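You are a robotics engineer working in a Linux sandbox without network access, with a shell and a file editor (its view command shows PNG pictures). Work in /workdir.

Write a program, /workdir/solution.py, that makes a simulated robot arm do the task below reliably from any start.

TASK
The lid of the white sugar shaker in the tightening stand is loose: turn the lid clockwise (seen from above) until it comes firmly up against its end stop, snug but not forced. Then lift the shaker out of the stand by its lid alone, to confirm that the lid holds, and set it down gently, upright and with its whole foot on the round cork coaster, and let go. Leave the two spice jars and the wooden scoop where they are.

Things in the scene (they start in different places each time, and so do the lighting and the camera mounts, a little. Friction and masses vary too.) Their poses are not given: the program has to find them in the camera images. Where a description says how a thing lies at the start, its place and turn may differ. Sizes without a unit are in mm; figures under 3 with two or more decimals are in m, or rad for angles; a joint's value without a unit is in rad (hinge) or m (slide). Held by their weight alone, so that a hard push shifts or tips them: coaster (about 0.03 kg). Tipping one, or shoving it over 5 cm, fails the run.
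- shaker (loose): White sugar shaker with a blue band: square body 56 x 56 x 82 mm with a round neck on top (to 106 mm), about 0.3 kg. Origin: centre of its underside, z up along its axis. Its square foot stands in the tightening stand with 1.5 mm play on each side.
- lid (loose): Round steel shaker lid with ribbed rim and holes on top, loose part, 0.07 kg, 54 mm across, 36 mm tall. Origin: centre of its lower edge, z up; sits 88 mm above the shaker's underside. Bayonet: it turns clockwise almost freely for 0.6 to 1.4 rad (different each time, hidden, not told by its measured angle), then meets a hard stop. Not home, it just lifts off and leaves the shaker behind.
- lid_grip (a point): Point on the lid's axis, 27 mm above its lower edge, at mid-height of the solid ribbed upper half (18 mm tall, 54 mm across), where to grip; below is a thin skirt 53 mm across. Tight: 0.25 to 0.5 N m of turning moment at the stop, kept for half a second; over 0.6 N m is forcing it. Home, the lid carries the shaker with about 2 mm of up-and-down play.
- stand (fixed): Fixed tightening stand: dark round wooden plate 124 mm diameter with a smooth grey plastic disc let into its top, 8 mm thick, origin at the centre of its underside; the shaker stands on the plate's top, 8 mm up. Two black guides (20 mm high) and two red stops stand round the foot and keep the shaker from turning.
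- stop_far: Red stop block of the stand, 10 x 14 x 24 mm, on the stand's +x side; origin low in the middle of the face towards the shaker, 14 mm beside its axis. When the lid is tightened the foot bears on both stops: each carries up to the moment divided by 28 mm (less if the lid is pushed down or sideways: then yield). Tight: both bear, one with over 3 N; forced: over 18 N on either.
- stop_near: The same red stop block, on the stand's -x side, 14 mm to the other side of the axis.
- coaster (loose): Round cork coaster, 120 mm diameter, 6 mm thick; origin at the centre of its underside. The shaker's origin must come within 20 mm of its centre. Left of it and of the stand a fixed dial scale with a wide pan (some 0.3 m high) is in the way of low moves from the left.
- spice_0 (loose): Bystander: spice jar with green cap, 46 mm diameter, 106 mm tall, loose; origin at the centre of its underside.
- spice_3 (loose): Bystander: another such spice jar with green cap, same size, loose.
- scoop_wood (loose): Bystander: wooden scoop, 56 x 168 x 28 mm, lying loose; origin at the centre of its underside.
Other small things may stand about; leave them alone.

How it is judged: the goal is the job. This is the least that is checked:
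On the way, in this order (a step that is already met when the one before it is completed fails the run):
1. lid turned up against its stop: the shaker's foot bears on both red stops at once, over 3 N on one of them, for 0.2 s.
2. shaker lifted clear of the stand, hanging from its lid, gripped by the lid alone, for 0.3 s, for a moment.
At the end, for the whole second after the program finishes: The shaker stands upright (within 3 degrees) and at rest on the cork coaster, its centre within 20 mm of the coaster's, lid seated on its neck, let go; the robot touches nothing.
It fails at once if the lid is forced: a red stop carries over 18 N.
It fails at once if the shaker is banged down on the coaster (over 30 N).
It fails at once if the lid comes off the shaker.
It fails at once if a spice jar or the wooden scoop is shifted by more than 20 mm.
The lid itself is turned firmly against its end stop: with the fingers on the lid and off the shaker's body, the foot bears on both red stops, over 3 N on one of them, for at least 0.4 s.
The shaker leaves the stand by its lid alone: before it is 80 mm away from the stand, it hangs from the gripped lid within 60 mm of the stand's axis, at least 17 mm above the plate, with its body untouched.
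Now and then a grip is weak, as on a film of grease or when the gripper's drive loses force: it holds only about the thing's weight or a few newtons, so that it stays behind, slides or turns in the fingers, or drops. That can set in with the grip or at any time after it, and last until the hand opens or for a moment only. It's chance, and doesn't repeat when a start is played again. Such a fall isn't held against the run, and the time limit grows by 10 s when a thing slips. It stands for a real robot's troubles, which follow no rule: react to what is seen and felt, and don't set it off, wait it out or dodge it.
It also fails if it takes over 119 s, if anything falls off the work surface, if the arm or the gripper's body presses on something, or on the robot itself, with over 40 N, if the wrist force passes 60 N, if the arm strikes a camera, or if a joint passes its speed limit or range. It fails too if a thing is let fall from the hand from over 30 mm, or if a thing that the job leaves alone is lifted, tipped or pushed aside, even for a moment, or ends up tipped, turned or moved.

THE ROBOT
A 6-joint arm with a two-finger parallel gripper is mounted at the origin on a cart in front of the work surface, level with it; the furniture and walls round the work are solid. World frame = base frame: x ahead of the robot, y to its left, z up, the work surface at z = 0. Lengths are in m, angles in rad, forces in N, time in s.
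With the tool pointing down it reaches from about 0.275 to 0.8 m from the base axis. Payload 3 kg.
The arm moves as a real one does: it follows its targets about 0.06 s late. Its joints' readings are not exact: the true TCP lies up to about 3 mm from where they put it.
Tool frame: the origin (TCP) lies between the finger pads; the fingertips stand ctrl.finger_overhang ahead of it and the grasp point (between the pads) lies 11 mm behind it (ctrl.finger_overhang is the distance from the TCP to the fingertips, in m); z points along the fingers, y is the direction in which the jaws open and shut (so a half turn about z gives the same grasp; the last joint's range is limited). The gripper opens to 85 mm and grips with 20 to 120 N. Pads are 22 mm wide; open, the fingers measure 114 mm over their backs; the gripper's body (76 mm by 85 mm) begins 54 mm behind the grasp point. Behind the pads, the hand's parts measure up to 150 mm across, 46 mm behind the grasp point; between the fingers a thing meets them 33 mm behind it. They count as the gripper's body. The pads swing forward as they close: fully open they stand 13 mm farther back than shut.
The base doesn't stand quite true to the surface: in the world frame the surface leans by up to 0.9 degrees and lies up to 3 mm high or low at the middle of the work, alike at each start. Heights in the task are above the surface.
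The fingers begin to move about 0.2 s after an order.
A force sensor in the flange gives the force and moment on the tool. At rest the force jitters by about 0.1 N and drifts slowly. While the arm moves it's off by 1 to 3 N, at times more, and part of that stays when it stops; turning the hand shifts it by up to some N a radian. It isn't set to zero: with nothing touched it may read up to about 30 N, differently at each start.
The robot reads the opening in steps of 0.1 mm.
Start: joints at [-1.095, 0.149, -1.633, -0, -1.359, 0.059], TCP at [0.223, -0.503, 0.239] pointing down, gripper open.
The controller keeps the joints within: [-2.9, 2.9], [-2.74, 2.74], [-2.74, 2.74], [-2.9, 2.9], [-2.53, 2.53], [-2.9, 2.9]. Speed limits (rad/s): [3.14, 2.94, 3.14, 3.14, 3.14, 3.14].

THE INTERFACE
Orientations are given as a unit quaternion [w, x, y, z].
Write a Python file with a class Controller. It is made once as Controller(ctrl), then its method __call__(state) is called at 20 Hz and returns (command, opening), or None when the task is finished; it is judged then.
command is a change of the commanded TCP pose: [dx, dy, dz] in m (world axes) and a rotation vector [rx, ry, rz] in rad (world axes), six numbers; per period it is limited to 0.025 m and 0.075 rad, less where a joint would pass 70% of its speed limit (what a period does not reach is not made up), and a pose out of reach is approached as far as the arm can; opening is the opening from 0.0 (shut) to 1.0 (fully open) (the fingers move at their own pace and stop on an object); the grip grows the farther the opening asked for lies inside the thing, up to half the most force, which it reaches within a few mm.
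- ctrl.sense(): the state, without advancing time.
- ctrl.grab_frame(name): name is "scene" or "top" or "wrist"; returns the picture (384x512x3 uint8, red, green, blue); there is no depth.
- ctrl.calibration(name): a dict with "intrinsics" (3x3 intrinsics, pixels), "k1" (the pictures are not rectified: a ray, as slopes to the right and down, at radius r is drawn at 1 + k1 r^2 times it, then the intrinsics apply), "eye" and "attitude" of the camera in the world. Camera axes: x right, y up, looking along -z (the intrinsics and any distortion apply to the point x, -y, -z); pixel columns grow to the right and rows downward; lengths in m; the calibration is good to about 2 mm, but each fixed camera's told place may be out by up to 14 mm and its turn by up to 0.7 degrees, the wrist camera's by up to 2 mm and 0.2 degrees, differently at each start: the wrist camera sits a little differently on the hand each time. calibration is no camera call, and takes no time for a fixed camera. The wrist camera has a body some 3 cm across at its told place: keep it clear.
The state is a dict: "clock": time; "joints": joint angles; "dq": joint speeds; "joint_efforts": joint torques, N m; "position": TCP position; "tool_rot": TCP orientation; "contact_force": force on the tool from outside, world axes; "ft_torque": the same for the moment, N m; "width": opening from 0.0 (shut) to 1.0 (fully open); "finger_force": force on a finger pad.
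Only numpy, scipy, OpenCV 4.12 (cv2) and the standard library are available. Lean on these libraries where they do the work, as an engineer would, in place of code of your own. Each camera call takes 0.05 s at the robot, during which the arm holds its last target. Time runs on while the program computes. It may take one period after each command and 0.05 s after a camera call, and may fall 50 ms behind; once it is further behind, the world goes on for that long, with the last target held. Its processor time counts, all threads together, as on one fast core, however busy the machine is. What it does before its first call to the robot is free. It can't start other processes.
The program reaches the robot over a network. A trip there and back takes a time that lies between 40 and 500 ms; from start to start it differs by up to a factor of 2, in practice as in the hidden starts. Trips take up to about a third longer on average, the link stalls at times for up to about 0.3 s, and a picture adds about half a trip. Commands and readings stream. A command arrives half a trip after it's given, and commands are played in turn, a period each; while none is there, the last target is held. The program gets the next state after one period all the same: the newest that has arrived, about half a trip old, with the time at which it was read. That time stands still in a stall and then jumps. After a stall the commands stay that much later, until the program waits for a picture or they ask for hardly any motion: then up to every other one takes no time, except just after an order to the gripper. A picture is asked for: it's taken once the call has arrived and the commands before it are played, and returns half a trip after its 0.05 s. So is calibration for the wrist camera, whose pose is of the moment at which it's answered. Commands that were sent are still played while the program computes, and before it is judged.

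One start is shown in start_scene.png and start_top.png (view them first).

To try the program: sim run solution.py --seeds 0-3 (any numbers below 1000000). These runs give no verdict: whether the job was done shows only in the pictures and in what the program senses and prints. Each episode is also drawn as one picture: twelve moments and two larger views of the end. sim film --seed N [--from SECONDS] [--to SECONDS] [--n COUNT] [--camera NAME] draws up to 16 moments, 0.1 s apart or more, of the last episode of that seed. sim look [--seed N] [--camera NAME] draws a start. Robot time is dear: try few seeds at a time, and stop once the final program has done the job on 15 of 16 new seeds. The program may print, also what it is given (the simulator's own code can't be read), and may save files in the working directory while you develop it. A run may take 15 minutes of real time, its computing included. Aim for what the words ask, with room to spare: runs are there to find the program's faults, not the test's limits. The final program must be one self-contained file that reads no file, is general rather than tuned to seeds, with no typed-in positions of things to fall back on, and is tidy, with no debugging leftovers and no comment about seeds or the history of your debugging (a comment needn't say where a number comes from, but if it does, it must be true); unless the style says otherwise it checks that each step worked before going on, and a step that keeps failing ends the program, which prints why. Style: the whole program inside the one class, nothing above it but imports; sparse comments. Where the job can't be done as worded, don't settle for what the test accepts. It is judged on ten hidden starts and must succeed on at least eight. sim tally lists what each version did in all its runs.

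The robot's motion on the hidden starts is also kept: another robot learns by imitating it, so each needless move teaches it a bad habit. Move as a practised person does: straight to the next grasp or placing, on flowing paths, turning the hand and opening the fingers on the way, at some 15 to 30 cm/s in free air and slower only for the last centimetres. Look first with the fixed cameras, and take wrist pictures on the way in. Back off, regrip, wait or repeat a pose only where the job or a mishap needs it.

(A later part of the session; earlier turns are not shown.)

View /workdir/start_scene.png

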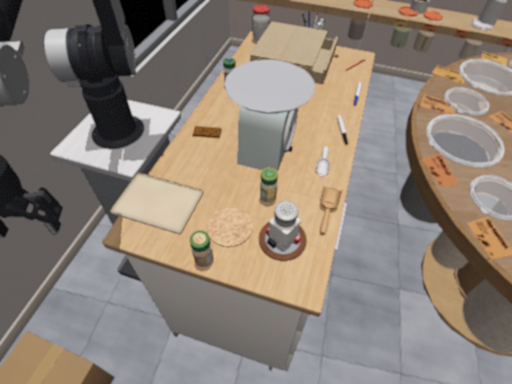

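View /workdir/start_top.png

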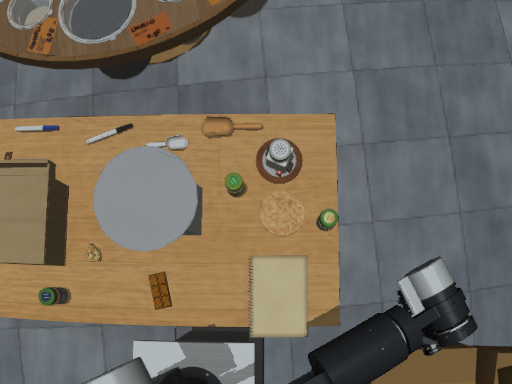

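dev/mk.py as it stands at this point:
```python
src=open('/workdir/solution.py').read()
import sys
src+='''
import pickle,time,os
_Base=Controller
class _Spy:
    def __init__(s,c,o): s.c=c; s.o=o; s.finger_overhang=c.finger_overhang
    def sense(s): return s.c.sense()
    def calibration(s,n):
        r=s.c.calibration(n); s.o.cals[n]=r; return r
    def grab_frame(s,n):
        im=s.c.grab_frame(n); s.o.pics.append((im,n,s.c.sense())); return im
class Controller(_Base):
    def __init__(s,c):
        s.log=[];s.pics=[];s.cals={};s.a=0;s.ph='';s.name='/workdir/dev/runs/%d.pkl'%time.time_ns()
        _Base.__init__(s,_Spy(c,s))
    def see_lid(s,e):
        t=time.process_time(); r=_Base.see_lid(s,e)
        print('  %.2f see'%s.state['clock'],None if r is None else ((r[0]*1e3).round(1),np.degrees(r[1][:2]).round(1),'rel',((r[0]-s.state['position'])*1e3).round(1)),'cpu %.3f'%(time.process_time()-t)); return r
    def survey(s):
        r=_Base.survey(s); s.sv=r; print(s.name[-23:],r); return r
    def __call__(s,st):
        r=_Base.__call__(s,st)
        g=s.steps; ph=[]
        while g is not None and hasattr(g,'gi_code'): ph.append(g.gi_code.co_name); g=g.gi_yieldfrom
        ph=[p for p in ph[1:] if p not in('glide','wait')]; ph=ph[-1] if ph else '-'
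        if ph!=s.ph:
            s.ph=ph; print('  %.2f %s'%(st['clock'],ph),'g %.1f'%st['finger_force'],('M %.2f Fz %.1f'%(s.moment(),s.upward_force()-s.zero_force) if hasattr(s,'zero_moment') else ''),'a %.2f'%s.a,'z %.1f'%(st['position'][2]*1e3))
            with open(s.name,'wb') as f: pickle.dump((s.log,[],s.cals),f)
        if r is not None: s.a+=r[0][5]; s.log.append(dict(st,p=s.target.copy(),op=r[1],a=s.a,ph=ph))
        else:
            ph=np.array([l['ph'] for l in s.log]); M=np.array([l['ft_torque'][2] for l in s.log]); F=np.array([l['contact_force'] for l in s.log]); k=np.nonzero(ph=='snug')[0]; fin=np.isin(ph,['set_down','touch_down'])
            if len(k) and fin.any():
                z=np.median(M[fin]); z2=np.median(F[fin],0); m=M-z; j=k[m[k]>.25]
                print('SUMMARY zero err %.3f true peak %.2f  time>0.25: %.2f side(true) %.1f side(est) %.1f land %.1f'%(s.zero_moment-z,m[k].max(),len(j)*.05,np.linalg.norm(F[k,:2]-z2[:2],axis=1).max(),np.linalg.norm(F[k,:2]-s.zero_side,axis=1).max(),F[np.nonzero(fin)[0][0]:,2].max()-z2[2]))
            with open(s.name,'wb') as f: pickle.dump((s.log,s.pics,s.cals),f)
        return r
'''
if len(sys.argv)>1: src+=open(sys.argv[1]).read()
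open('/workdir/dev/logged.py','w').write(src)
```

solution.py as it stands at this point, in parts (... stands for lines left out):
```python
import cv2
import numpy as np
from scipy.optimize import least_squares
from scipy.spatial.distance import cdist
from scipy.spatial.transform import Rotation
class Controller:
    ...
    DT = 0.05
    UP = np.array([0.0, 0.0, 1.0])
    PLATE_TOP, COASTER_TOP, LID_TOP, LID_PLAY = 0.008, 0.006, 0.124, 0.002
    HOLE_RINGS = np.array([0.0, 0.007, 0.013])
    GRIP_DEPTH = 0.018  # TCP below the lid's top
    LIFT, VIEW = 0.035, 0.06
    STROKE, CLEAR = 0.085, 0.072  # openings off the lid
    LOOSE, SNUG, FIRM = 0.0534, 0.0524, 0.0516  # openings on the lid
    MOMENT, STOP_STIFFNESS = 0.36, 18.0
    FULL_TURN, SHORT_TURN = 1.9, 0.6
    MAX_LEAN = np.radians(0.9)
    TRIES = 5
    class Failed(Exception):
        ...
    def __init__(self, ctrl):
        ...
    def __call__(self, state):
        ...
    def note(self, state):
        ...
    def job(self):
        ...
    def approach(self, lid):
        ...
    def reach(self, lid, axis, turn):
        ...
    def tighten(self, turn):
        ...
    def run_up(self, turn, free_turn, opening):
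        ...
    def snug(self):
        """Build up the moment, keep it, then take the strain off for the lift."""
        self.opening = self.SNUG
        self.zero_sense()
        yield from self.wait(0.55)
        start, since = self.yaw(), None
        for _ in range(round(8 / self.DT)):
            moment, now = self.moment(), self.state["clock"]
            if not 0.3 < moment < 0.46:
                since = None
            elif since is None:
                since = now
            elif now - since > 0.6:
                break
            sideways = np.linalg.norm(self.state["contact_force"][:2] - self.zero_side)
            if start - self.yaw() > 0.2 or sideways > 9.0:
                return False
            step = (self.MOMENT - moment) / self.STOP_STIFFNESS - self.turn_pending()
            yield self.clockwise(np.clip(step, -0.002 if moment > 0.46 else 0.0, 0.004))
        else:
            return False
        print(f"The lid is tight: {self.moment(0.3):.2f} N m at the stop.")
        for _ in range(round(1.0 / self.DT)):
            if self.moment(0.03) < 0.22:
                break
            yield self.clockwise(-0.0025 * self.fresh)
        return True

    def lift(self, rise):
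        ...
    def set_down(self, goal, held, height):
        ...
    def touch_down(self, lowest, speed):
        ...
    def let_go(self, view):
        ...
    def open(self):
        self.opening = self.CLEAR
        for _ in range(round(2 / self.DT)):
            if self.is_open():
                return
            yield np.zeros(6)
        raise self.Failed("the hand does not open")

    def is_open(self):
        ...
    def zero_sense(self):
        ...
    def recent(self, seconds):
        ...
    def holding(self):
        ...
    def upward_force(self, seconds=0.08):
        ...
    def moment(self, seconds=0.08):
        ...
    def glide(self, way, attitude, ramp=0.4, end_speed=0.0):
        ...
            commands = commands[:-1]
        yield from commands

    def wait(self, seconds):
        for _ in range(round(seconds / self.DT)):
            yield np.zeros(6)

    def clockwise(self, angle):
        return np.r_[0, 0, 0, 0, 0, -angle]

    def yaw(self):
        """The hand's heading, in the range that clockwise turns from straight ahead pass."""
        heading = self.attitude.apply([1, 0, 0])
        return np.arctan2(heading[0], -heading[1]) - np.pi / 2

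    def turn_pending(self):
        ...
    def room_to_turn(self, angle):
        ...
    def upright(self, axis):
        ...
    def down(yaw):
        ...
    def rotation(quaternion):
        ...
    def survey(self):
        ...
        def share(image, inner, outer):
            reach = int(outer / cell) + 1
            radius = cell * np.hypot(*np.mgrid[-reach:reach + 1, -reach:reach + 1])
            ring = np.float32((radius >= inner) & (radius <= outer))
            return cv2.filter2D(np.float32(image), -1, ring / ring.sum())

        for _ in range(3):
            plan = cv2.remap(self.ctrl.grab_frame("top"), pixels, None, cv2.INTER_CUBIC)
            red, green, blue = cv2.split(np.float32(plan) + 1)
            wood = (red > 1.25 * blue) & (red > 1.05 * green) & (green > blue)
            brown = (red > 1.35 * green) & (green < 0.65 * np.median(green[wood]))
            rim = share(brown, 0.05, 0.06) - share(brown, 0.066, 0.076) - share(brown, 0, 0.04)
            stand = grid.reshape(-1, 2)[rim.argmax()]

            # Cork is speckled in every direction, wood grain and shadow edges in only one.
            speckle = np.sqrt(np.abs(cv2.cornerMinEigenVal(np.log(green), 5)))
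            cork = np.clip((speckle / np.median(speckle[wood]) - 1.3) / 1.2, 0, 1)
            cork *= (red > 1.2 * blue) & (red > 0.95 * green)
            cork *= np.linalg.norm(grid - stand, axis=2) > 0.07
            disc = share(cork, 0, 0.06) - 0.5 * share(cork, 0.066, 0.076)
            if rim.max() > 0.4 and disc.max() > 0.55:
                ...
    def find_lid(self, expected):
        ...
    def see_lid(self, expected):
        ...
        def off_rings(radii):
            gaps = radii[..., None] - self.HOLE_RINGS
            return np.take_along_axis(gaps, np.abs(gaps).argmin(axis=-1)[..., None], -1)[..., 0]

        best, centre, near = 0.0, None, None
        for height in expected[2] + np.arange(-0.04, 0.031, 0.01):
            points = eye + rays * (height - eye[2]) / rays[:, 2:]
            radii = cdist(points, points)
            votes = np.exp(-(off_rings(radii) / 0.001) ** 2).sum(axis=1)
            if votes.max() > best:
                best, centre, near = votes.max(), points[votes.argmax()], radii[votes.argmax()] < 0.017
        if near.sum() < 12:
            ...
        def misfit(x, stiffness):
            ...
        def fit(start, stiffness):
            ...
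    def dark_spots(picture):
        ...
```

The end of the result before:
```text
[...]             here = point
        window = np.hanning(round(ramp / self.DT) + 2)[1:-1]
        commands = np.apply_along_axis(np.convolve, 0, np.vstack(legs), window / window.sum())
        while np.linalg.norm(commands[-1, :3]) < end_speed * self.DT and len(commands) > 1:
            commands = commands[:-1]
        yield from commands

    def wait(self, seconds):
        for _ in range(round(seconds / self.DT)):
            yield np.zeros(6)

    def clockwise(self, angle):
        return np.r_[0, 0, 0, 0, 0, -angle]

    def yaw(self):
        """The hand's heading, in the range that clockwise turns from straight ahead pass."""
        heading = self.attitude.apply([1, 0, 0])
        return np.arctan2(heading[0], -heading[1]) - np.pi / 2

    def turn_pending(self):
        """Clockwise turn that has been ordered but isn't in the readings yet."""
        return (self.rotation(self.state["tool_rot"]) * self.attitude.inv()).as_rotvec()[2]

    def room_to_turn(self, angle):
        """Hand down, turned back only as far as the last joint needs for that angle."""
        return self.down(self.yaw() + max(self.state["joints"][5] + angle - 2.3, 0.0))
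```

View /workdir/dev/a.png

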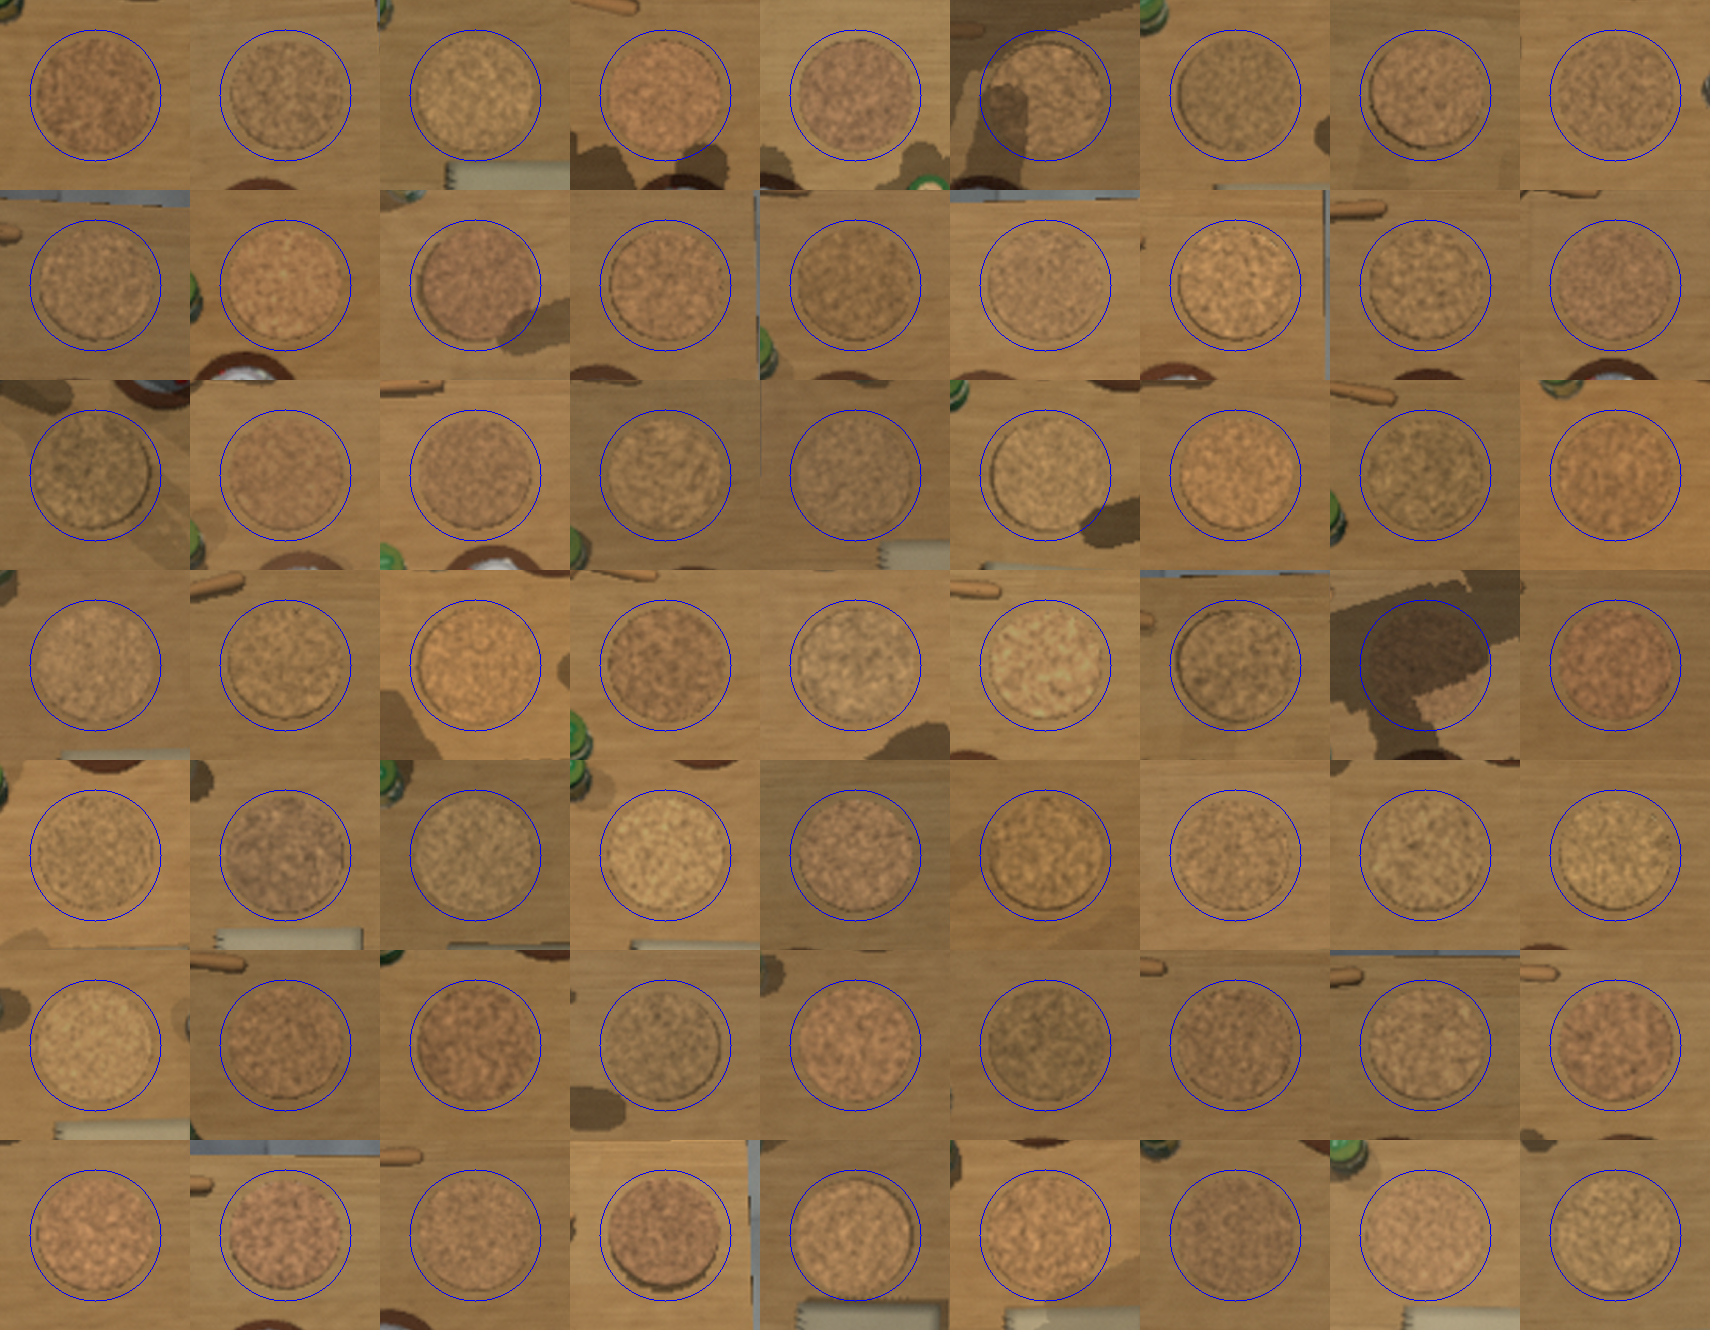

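```bash
cd /workdir; python3 - <<'E'
s=open('solution.py').read()
def rep(a,b,n=1):
    global s
    assert s.count(a)==n,(a,s.count(a))
    s=s.replace(a,b)
rep('''        yield from self.wait(0.55)
        start, since = self.yaw(), None
''','''        if not (yield from self.until(lambda: self.state["finger_force"] > 7.5)):
            return False
        yield from self.wait(0.1)
        start, pad_force, since = self.yaw(), self.state["finger_force"], None
''')
rep('''            if start - self.yaw() > 0.2 or sideways > 9.0:
''','''            slipping = abs(self.state["finger_force"] - pad_force) > 3.5
            if slipping or sideways > 9.0 or start - self.yaw() > 0.2:
''')
rep('''        for _ in range(round(2 / self.DT)):
            if self.is_open():
                return
            yield np.zeros(6)
        raise self.Failed("the hand does not open")
''','''        if not (yield from self.until(self.is_open)):
            raise self.Failed("the hand does not open")
''')
rep('''    def clockwise(''','''    def until(self, condition, seconds=2.0):
        for _ in range(round(seconds / self.DT)):
            if condition():
                return True
            yield np.zeros(6)
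        return False

    def clockwise(''')
rep("The hand's heading, in the range that clockwise turns from straight ahead pass.","The hand's heading, from -270 to 90 degrees.")
rep("disc.max() > 0.55","disc.max() > 0.66")
rep('''                best, centre, near = votes.max(), points[votes.argmax()], radii[votes.argmax()] < 0.017
''','''                index = votes.argmax()
                best, centre, near = votes[index], points[index], radii[index] < 0.017
''')
open('solution.py','w').write(s)
s=open('dev/mk.py').read()
s=s.replace("('glide','wait')","('glide','wait','until')")
open('dev/mk.py','w').write(s)
E
python3 dev/mk.py; sim run dev/logged.py --seeds 30-33 | grep -v -E "approach|reach|drawn"
```

```text
seed 30: ran (17.97 s, 0.07 s of it while the program computed)
  peaks (forces smoothed over 0.04 s; joint_speed as a share of its limit): {'wrist_N': 10.16, 'joint_speed': 0.25}
  printed:
    1799216130745431813.pkl (array([ 0.42 , -0.206]), array([ 0.608, -0.19 ]))
      2.88 see (array([ 430.7, -195.2,  129.6]), array([ 0.7, -0.5]), 'rel', array([ 32.3,  44.3, -64.5])) cpu 0.019
      4.22 run_up g 0.0  a 0.70 z 121.0
      7.12 snug g 2.0 M 0.09 Fz 0.8 a -0.58 z 111.9
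    The lid is tight: 0.33 N m at the stop.
      9.93 lift g 13.6 M 0.21 Fz 6.1 a -0.57 z 112.0
      11.19 see (array([ 430.8, -196.2,  165.4]), array([ 0.3, -0.2]), 'rel', array([ 0.1, -1.2, 18.5])) cpu 0.018
    The lid holds: 4.4 N hang from the hand.
      11.28 set_down g 29.7 M 0.01 Fz -4.2 a -0.57 z 146.9
      13.24 touch_down g 18.4 M 0.01 Fz -3.8 a -0.57 z 120.0
      14.63 open g 18.6 M 0.02 Fz -0.1 a -0.57 z 107.6
      15.22 let_go g 0.0 M 0.02 Fz -0.3 a -0.57 z 106.8
      16.53 see (array([ 621.4, -179.1,  125.7]), array([0.8, 0.3]), 'rel', array([  3.2,  -0.4, -63.5])) cpu 0.018
    The shaker stands 3 mm from where the coaster's centre was seen.
      16.03 - g 0.0 M 0.02 Fz -1.0 a -0.57 z 149.1
    SUMMARY zero err -0.009 true peak 0.34  time>0.25: 1.55 side(true) 3.7 side(est) 2.2 land 7.0
seed 31: ran (17.41 s, 0.07 s of it while the program computed)
  peaks (forces smoothed over 0.04 s; joint_speed as a share of its limit): {'wrist_N': 9.17, 'joint_speed': 0.25}
  printed:
    1799216130790856525.pkl (array([ 0.652, -0.262]), array([ 0.494, -0.192]))
      3.02 see (array([ 636.7, -265. ,  128.8]), array([ 0.8, -1. ]), 'rel', array([ 19.6,  16.5, -64.1])) cpu 0.020
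      4.23 run_up g 0.0  a 0.77 z 115.4
      7.49 snug g 2.8 M 0.14 Fz 0.3 a -0.65 z 111.4
    The lid is tight: 0.36 N m at the stop.
      9.63 lift g 17.8 M 0.21 Fz 6.0 a -0.63 z 111.4
      10.71 see (array([ 635.9, -263.9,  162.5]), array([0.9, 0.4]), 'rel', array([-0.8,  1.1, 16.6])) cpu 0.016
    The lid holds: 4.5 N hang from the hand.
      10.80 set_down g 32.0 M -0.01 Fz -4.5 a -0.63 z 145.9
      12.60 touch_down g 23.6 M -0.02 Fz -4.8 a -0.63 z 126.3
      14.40 open g 23.8 M 0.01 Fz -0.1 a -0.63 z 112.9
      14.92 let_go g 0.0 M -0.01 Fz 0.4 a -0.63 z 112.1
      16.02 see (array([ 478.8, -195.4,  130. ]), array([1.7, 3.6]), 'rel', array([  0.1,   0.8, -57.6])) cpu 0.025
    The shaker stands 0 mm from where the coaster's centre was seen.
      15.67 - g 0.0 M -0.02 Fz -0.5 a -0.63 z 165.3
    SUMMARY zero err 0.021 true peak 0.39  time>0.25: 1.85 side(true) 1.5 side(est) 1.7 land 4.4
seed 32: ran (18.33 s, 0.07 s of it while the program computed)
  peaks (forces smoothed over 0.04 s; joint_speed as a share of its limit): {'wrist_N': 10.77, 'joint_speed': 0.25}
  printed:
    1799216130758636392.pkl (array([ 0.43 , -0.164]), array([ 0.622, -0.148]))
      3.02 see (array([ 428.9, -186.2,  131.3]), array([ 0.4, -0.3]), 'rel', array([ 19.4,  12.1, -62. ])) cpu 0.025
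      4.22 run_up g 0.0  a 0.79 z 123.0
      7.45 snug g 1.5 M 0.07 Fz 0.4 a -0.63 z 113.7
    The lid is tight: 0.36 N m at the stop.
      10.02 lift g 15.8 M 0.22 Fz 7.2 a -0.61 z 113.8
      11.24 see (array([ 429.5, -186.2,  166.7]), array([0.9, 0.2]), 'rel', array([ 0.7,  0.2, 18. ])) cpu 0.023
    The lid holds: 3.4 N hang from the hand.
      11.34 set_down g 30.3 M -0.01 Fz -3.4 a -0.61 z 148.7
      13.33 touch_down g 21.0 M -0.01 Fz -4.3 a -0.61 z 123.4
      14.99 open g 21.1 M -0.01 Fz -0.9 a -0.61 z 109.4
      15.59 let_go g 0.0 M -0.01 Fz -0.5 a -0.61 z 108.7
      16.88 see (array([ 621.6, -169.2,  126.6]), array([1.6, 0.7]), 'rel', array([  1.5,   0.9, -64.3])) cpu 0.025
    The shaker stands 1 mm from where the coaster's centre was seen.
      16.38 - g 0.0 M -0.00 Fz -0.7 a -0.61 z 150.8
    SUMMARY zero err 0.011 true peak 0.38  time>0.25: 1.25 side(true) 2.4 side(est) 3.4 land 8.0
seed 33: ran (17.67 s, 0.07 s of it while the program computed)
  peaks (forces smoothed over 0.04 s; joint_speed as a share of its limit): {'wrist_N': 10.51, 'joint_speed': 0.25}
  printed:
    1799216130796716869.pkl (array([ 0.442, -0.188]), array([ 0.612, -0.252]))
      3.05 see (array([ 443.6, -187.1,  129.8]), array([ 0.7, -0.1]), 'rel', array([ 24.8,  33.4, -62.7])) cpu 0.029
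      4.28 run_up g 0.0  a 0.75 z 126.2
      7.13 snug g 1.0 M 0.05 Fz -0.4 a -0.51 z 112.2
    The lid is tight: 0.35 N m at the stop.
      9.69 lift g 16.5 M 0.20 Fz 6.4 a -0.49 z 112.3
      10.96 see (array([ 443.9, -188. ,  165. ]), array([1. , 0.3]), 'rel', array([ 0.3, -1.1, 17.9])) cpu 0.024
    The lid holds: 5.3 N hang from the hand.
      11.07 set_down g 31.2 M -0.03 Fz -5.4 a -0.49 z 147.1
      13.02 touch_down g 22.0 M -0.02 Fz -4.8 a -0.49 z 122.5
      14.31 open g 22.2 M -0.01 Fz -0.8 a -0.49 z 109.7
      14.90 let_go g 0.0 M -0.02 Fz -0.3 a -0.49 z 108.3
      16.22 see (array([ 614.7, -251.6,  126.3]), array([ 1. , -0.5]), 'rel', array([  1.5,  -1. , -63.5])) cpu 0.023
    The shaker stands 1 mm from where the coaster's centre was seen.
      15.72 - g 0.0 M -0.03 Fz -0.4 a -0.49 z 150.8
    SUMMARY zero err 0.018 true peak 0.38  time>0.25: 1.65 side(true) 2.1 side(est) 4.4 land 5.0
4 run
```

```bash
cd /workdir; sim run solution.py --seeds 1000-1007 | grep -v printed
```

```bash
cd /workdir; sim run solution.py --seeds 1008-1015 | grep -v printed
```

```text
seed 1000: ran (17.12 s)
  peaks (forces smoothed over 0.04 s; joint_speed as a share of its limit): {'wrist_N': 9.83, 'joint_speed': 0.25}
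    The lid is tight: 0.35 N m at the stop.
    The lid holds: 4.4 N hang from the hand.
    The shaker stands 1 mm from where the coaster's centre was seen.
seed 1001: ran (16.19 s)
  peaks (forces smoothed over 0.04 s; joint_speed as a share of its limit): {'wrist_N': 9.59, 'joint_speed': 0.25}
    The lid is tight: 0.33 N m at the stop.
    The lid holds: 5.1 N hang from the hand.
    The shaker stands 5 mm from where the coaster's centre was seen.
seed 1002: ran (17.33 s)
  peaks (forces smoothed over 0.04 s; joint_speed as a share of its limit): {'wrist_N': 11.7, 'joint_speed': 0.25}
    The lid is tight: 0.33 N m at the stop.
    The lid holds: 3.5 N hang from the hand.
    The shaker stands 0 mm from where the coaster's centre was seen.
seed 1003: ran (17.32 s)
  peaks (forces smoothed over 0.04 s; joint_speed as a share of its limit): {'wrist_N': 12.91, 'joint_speed': 0.25}
    The lid is tight: 0.34 N m at the stop.
    The lid holds: 3.0 N hang from the hand.
    The shaker stands 1 mm from where the coaster's centre was seen.
seed 1004: ran (16.51 s)
  peaks (forces smoothed over 0.04 s; joint_speed as a share of its limit): {'wrist_N': 15.55, 'joint_speed': 0.25}
    The lid is tight: 0.33 N m at the stop.
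    The lid holds: 4.0 N hang from the hand.
    The shaker stands 0 mm from where the coaster's centre was seen.
seed 1005: ran (17.47 s)
  peaks (forces smoothed over 0.04 s; joint_speed as a share of its limit): {'wrist_N': 13.23, 'joint_speed': 0.25}
    The lid is tight: 0.32 N m at the stop.
    The lid holds: 3.7 N hang from the hand.
    The shaker stands 1 mm from where the coaster's centre was seen.
seed 1006: ran (16.72 s)
  peaks (forces smoothed over 0.04 s; joint_speed as a share of its limit): {'wrist_N': 9.78, 'joint_speed': 0.25}
    The lid is tight: 0.36 N m at the stop.
    The lid holds: 4.9 N hang from the hand.
    The shaker stands 0 mm from where the coaster's centre was seen.
seed 1007: ran (17.08 s)
  peaks (forces smoothed over 0.04 s; joint_speed as a share of its limit): {'wrist_N': 9.84, 'joint_speed': 0.25}
    The lid is tight: 0.34 N m at the stop.
    The lid holds: 3.6 N hang from the hand.
    The shaker stands 0 mm from where the coaster's centre was seen.
seed 1000 drawn, picture: /workdir/pics/film_42_1000.png
seed 1001 drawn, picture: /workdir/pics/film_42_1001.png
seed 1002 drawn, picture: /workdir/pics/film_42_1002.png
seed 1003 drawn, picture: /workdir/pics/film_42_1003.png
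seed 1004 drawn, picture: /workdir/pics/film_42_1004.png
seed 1005 drawn, picture: /workdir/pics/film_42_1005.png
seed 1006 drawn, picture: /workdir/pics/film_42_1006.png
seed 1007 drawn, picture: /workdir/pics/film_42_1007.png
8 run
```

```text
seed 1008: ran (16.3 s, 0.05 s of it while the program computed)
  peaks (forces smoothed over 0.04 s; joint_speed as a share of its limit): {'wrist_N': 8.69, 'joint_speed': 0.25}
    The lid is tight: 0.35 N m at the stop.
    The lid holds: 4.3 N hang from the hand.
    The shaker stands 4 mm from where the coaster's centre was seen.
seed 1009: ran (17.71 s)
  peaks (forces smoothed over 0.04 s; joint_speed as a share of its limit): {'wrist_N': 11.07, 'joint_speed': 0.25}
    The lid is tight: 0.33 N m at the stop.
    The lid holds: 3.8 N hang from the hand.
    The shaker stands 0 mm from where the coaster's centre was seen.
seed 1010: ran (17.71 s)
  peaks (forces smoothed over 0.04 s; joint_speed as a share of its limit): {'wrist_N': 11.53, 'joint_speed': 0.25}
    The lid is tight: 0.34 N m at the stop.
    The lid holds: 3.8 N hang from the hand.
    The shaker stands 0 mm from where the coaster's centre was seen.
seed 1011: ran (16.98 s)
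  peaks (forces smoothed over 0.04 s; joint_speed as a share of its limit): {'wrist_N': 7.59, 'joint_speed': 0.25}
    The lid is tight: 0.35 N m at the stop.
    The lid holds: 3.9 N hang from the hand.
    The shaker stands 0 mm from where the coaster's centre was seen.
seed 1012: ran (17.2 s)
  peaks (forces smoothed over 0.04 s; joint_speed as a share of its limit): {'wrist_N': 11.85, 'joint_speed': 0.25}
    The lid is tight: 0.35 N m at the stop.
    The lid holds: 4.0 N hang from the hand.
    The shaker stands 0 mm from where the coaster's centre was seen.
seed 1013: ran (16.97 s)
  peaks (forces smoothed over 0.04 s; joint_speed as a share of its limit): {'wrist_N': 8.36, 'joint_speed': 0.25}
    The lid is tight: 0.34 N m at the stop.
    The lid holds: 4.4 N hang from the hand.
    The shaker stands 1 mm from where the coaster's centre was seen.
seed 1014: ran (16.02 s)
  peaks (forces smoothed over 0.04 s; joint_speed as a share of its limit): {'wrist_N': 5.83, 'joint_speed': 0.25}
    The lid is tight: 0.35 N m at the stop.
    The lid holds: 3.6 N hang from the hand.
    The shaker stands 5 mm from where the coaster's centre was seen.
seed 1015: ran (15.97 s, 0.05 s of it while the program computed)
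  peaks (forces smoothed over 0.04 s; joint_speed as a share of its limit): {'wrist_N': 7.29, 'joint_speed': 0.25}
    The lid is tight: 0.36 N m at the stop.
    The lid holds: 4.0 N hang from the hand.
    The shaker stands 2 mm from where the coaster's centre was seen.
seed 1008 drawn, picture: /workdir/pics/film_50_1008.png
seed 1009 drawn, picture: /workdir/pics/film_50_1009.png
seed 1010 drawn, picture: /workdir/pics/film_50_1010.png
seed 1011 drawn, picture: /workdir/pics/film_50_1011.png
seed 1012 drawn, picture: /workdir/pics/film_50_1012.png
seed 1013 drawn, picture: /workdir/pics/film_50_1013.png
seed 1014 drawn, picture: /workdir/pics/film_50_1014.png
seed 1015 drawn, picture: /workdir/pics/film_50_1015.png
8 run
```

```bash
cd /workdir; python3 -c "
import cv2,glob,numpy as np
F=sorted(glob.glob('pics/film_42_*'))+sorted(glob.glob('pics/film_50_*'))
I=[cv2.imread(f) for f in F]
g=lambda L:np.vstack([np.hstack(L[i:i+4]) for i in range(0,16,4)])
cv2.imwrite('dev/a.png',g([cv2.resize(i[675:,:600],None,fx=.78,fy=.78,interpolation=cv2.INTER_AREA) for i in I]))
cv2.imwrite('dev/b.png',g([cv2.resize(np.hstack([i[50:180,90:210],i[500:630,990:1110]]),None,fx=2,fy=2,interpolation=cv2.INTER_CUBIC) for i in I]))
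"; sim tally; sed -n '/# Vision/,$p' solution.py | head -5; python3 -m pyflakes solution.py 2>&1 | head
```

View /workdir/dev/a.png

View /workdir/dev/b.png

```text
version 1, dev/grab.py: 2 runs, on seeds 0-1; peak wrist force 0 N, highest fall 0 mm, largest shift of a thing to be left alone 0 mm
version 2, dev/probe.py: 1 runs, on seeds 0; peak wrist force 0 N, highest fall 0 mm, largest shift of a thing to be left alone 0 mm
version 3, dev/probe2.py: 1 runs, on seeds 0; peak wrist force 61 N, highest fall 0 mm, largest shift of a thing to be left alone 0 mm
version 4, dev/logged.py: 3 runs, on seeds 1-3; peak wrist force 13 N, highest fall 0 mm, largest shift of a thing to be left alone 0 mm
version 5, dev/logged.py: 4 runs, on seeds 1-4; peak wrist force 12 N, highest fall 0 mm, largest shift of a thing to be left alone 0 mm
version 6, dev/logged.py: 8 runs, on seeds 20-27; peak wrist force 13 N, highest fall 0 mm, largest shift of a thing to be left alone 0 mm
version 7, dev/logged.py: 3 runs, on seeds 21,23-24; peak wrist force 14 N, highest fall 0 mm, largest shift of a thing to be left alone 0 mm
version 8, dev/logged.py: 4 runs, on seeds 21,23,28-29; peak wrist force 10 N, highest fall 0 mm, largest shift of a thing to be left alone 0 mm
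version 9, dev/logged.py: 4 runs, on seeds 20-23; peak wrist force 11 N, highest fall 717 mm, largest shift of a thing to be left alone 0 mm
version 10, dev/logged.py: 4 runs, on seeds 30-33; peak wrist force 11 N, highest fall 0 mm, largest shift of a thing to be left alone 0 mm
version 11, solution.py as it stands: 16 runs, on seeds 1000-1015; peak wrist force 16 N, highest fall 0 mm, largest shift of a thing to be left alone 0 mm
    # Vision

    def survey(self):
        """Stand and coaster in a plan view made from the top camera; the wrist camera's mount."""
        self.lens = self.ctrl.calibration("wrist")
```

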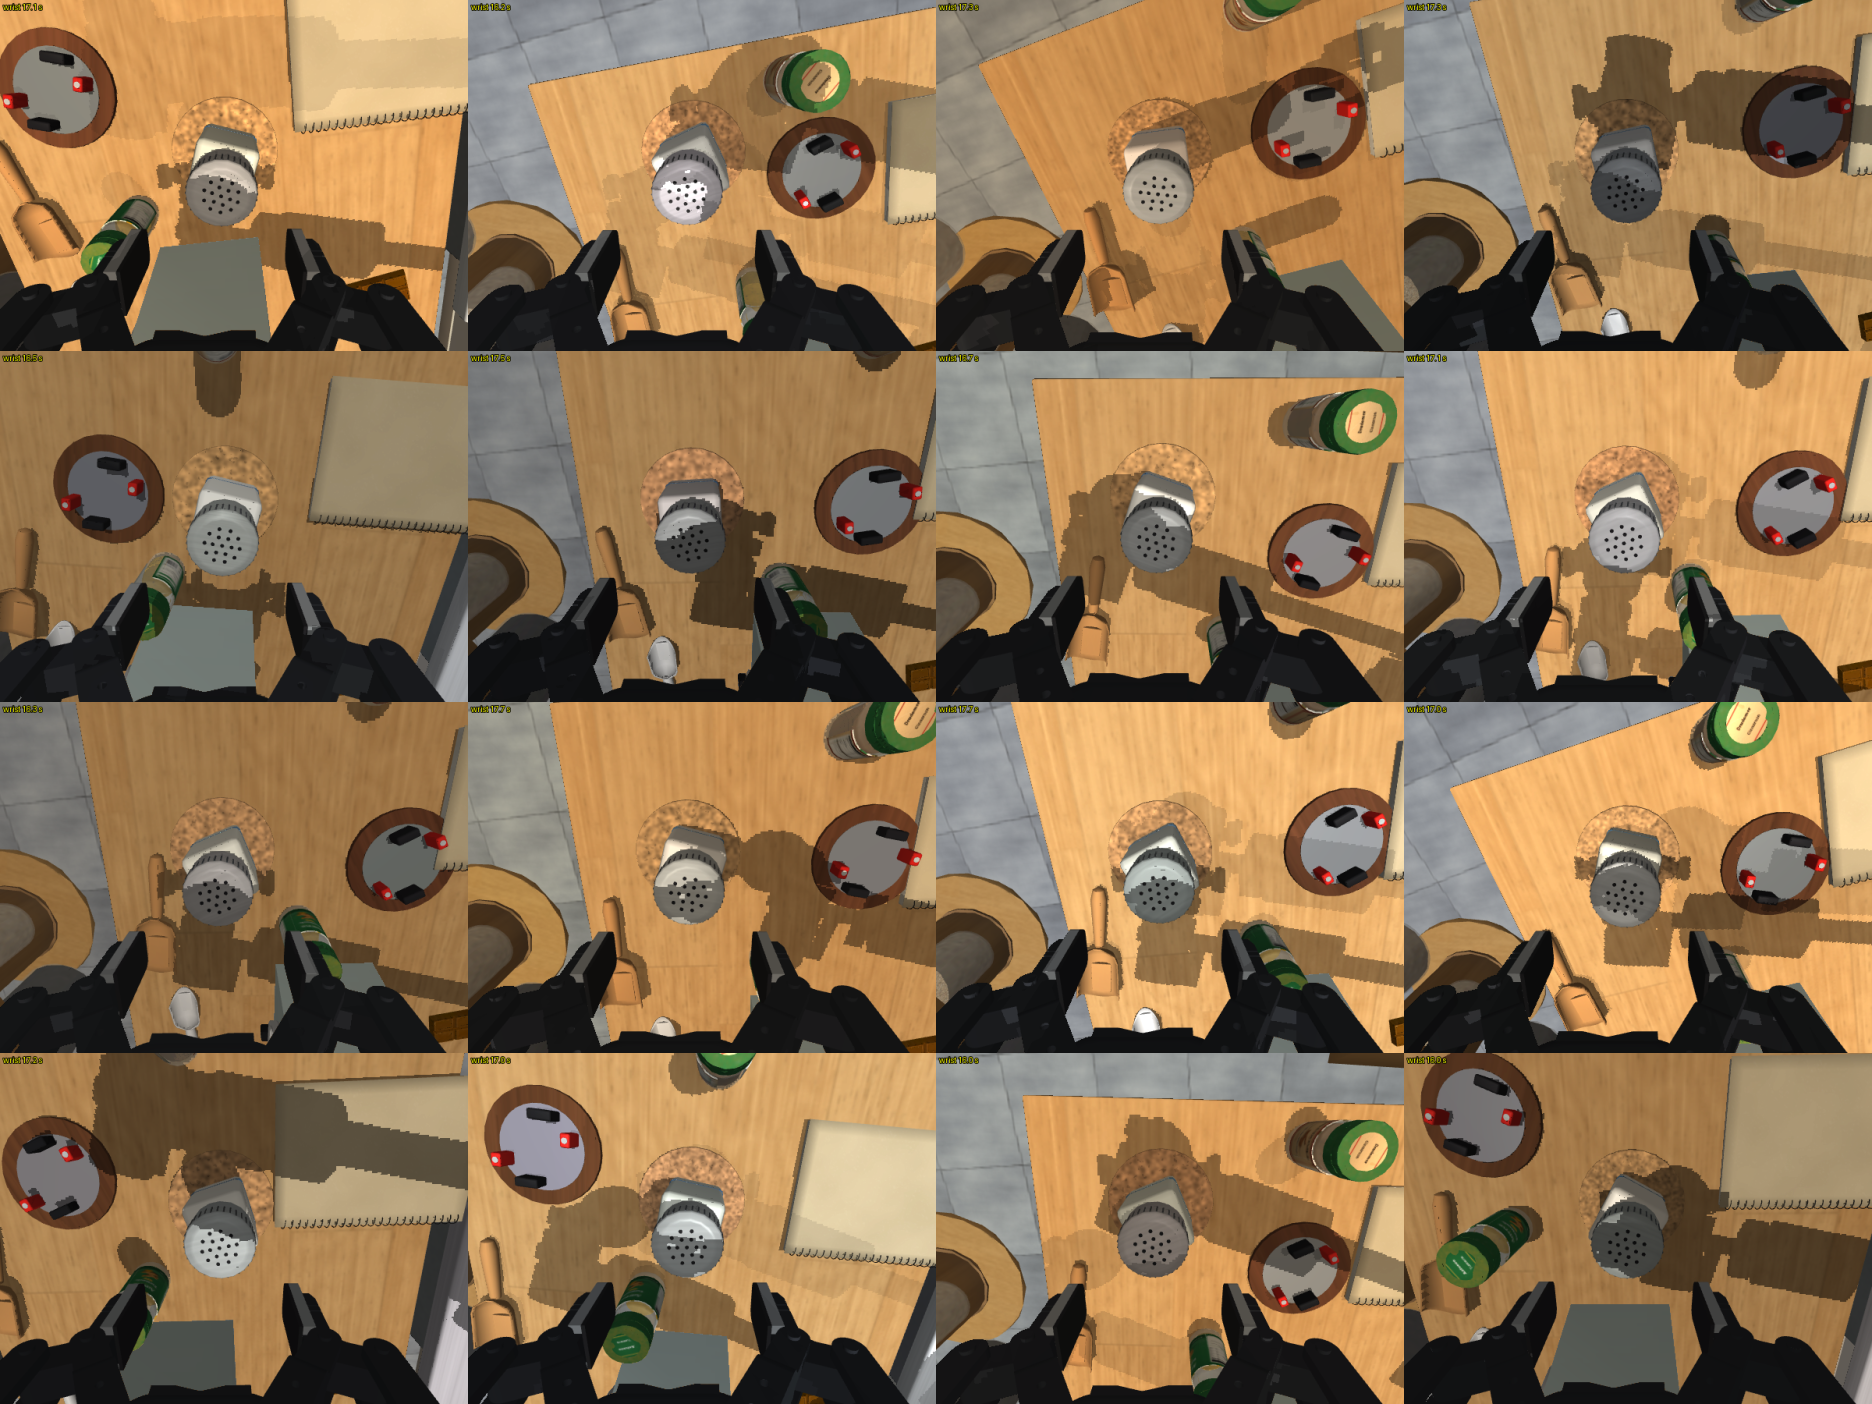

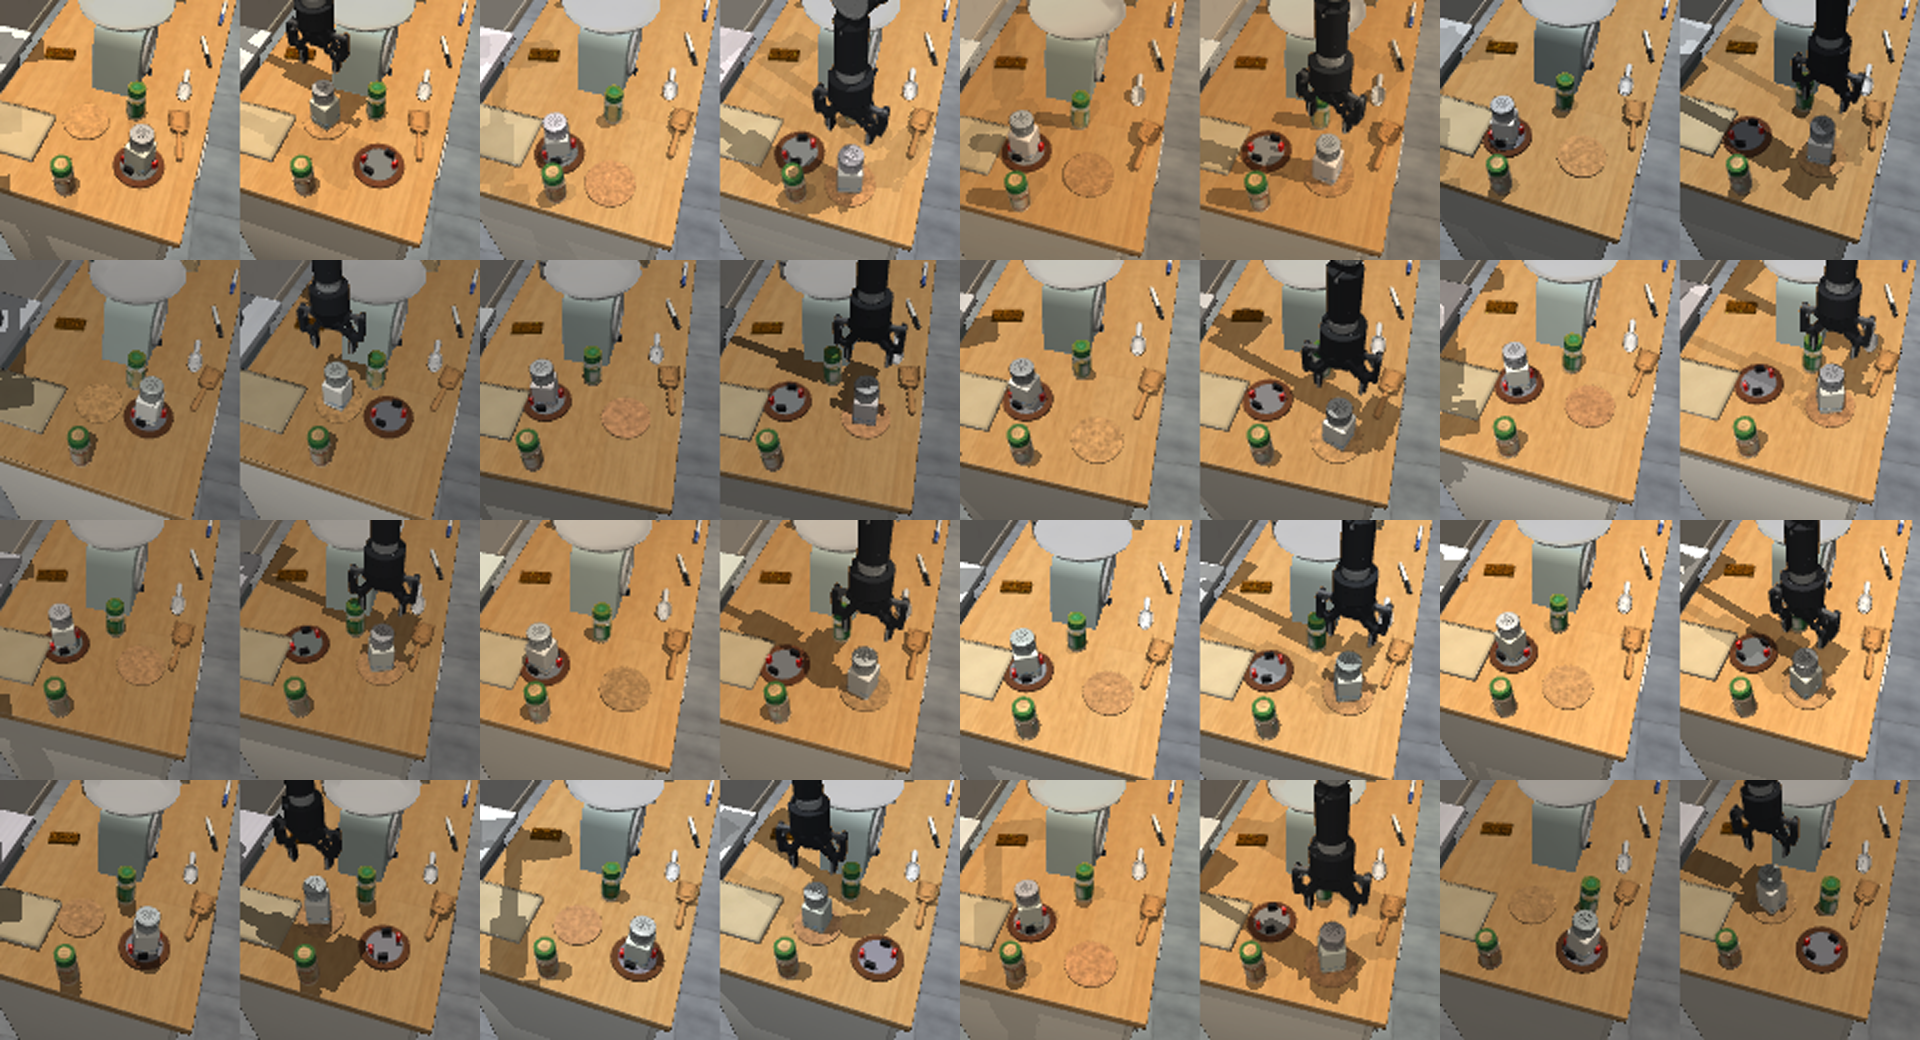

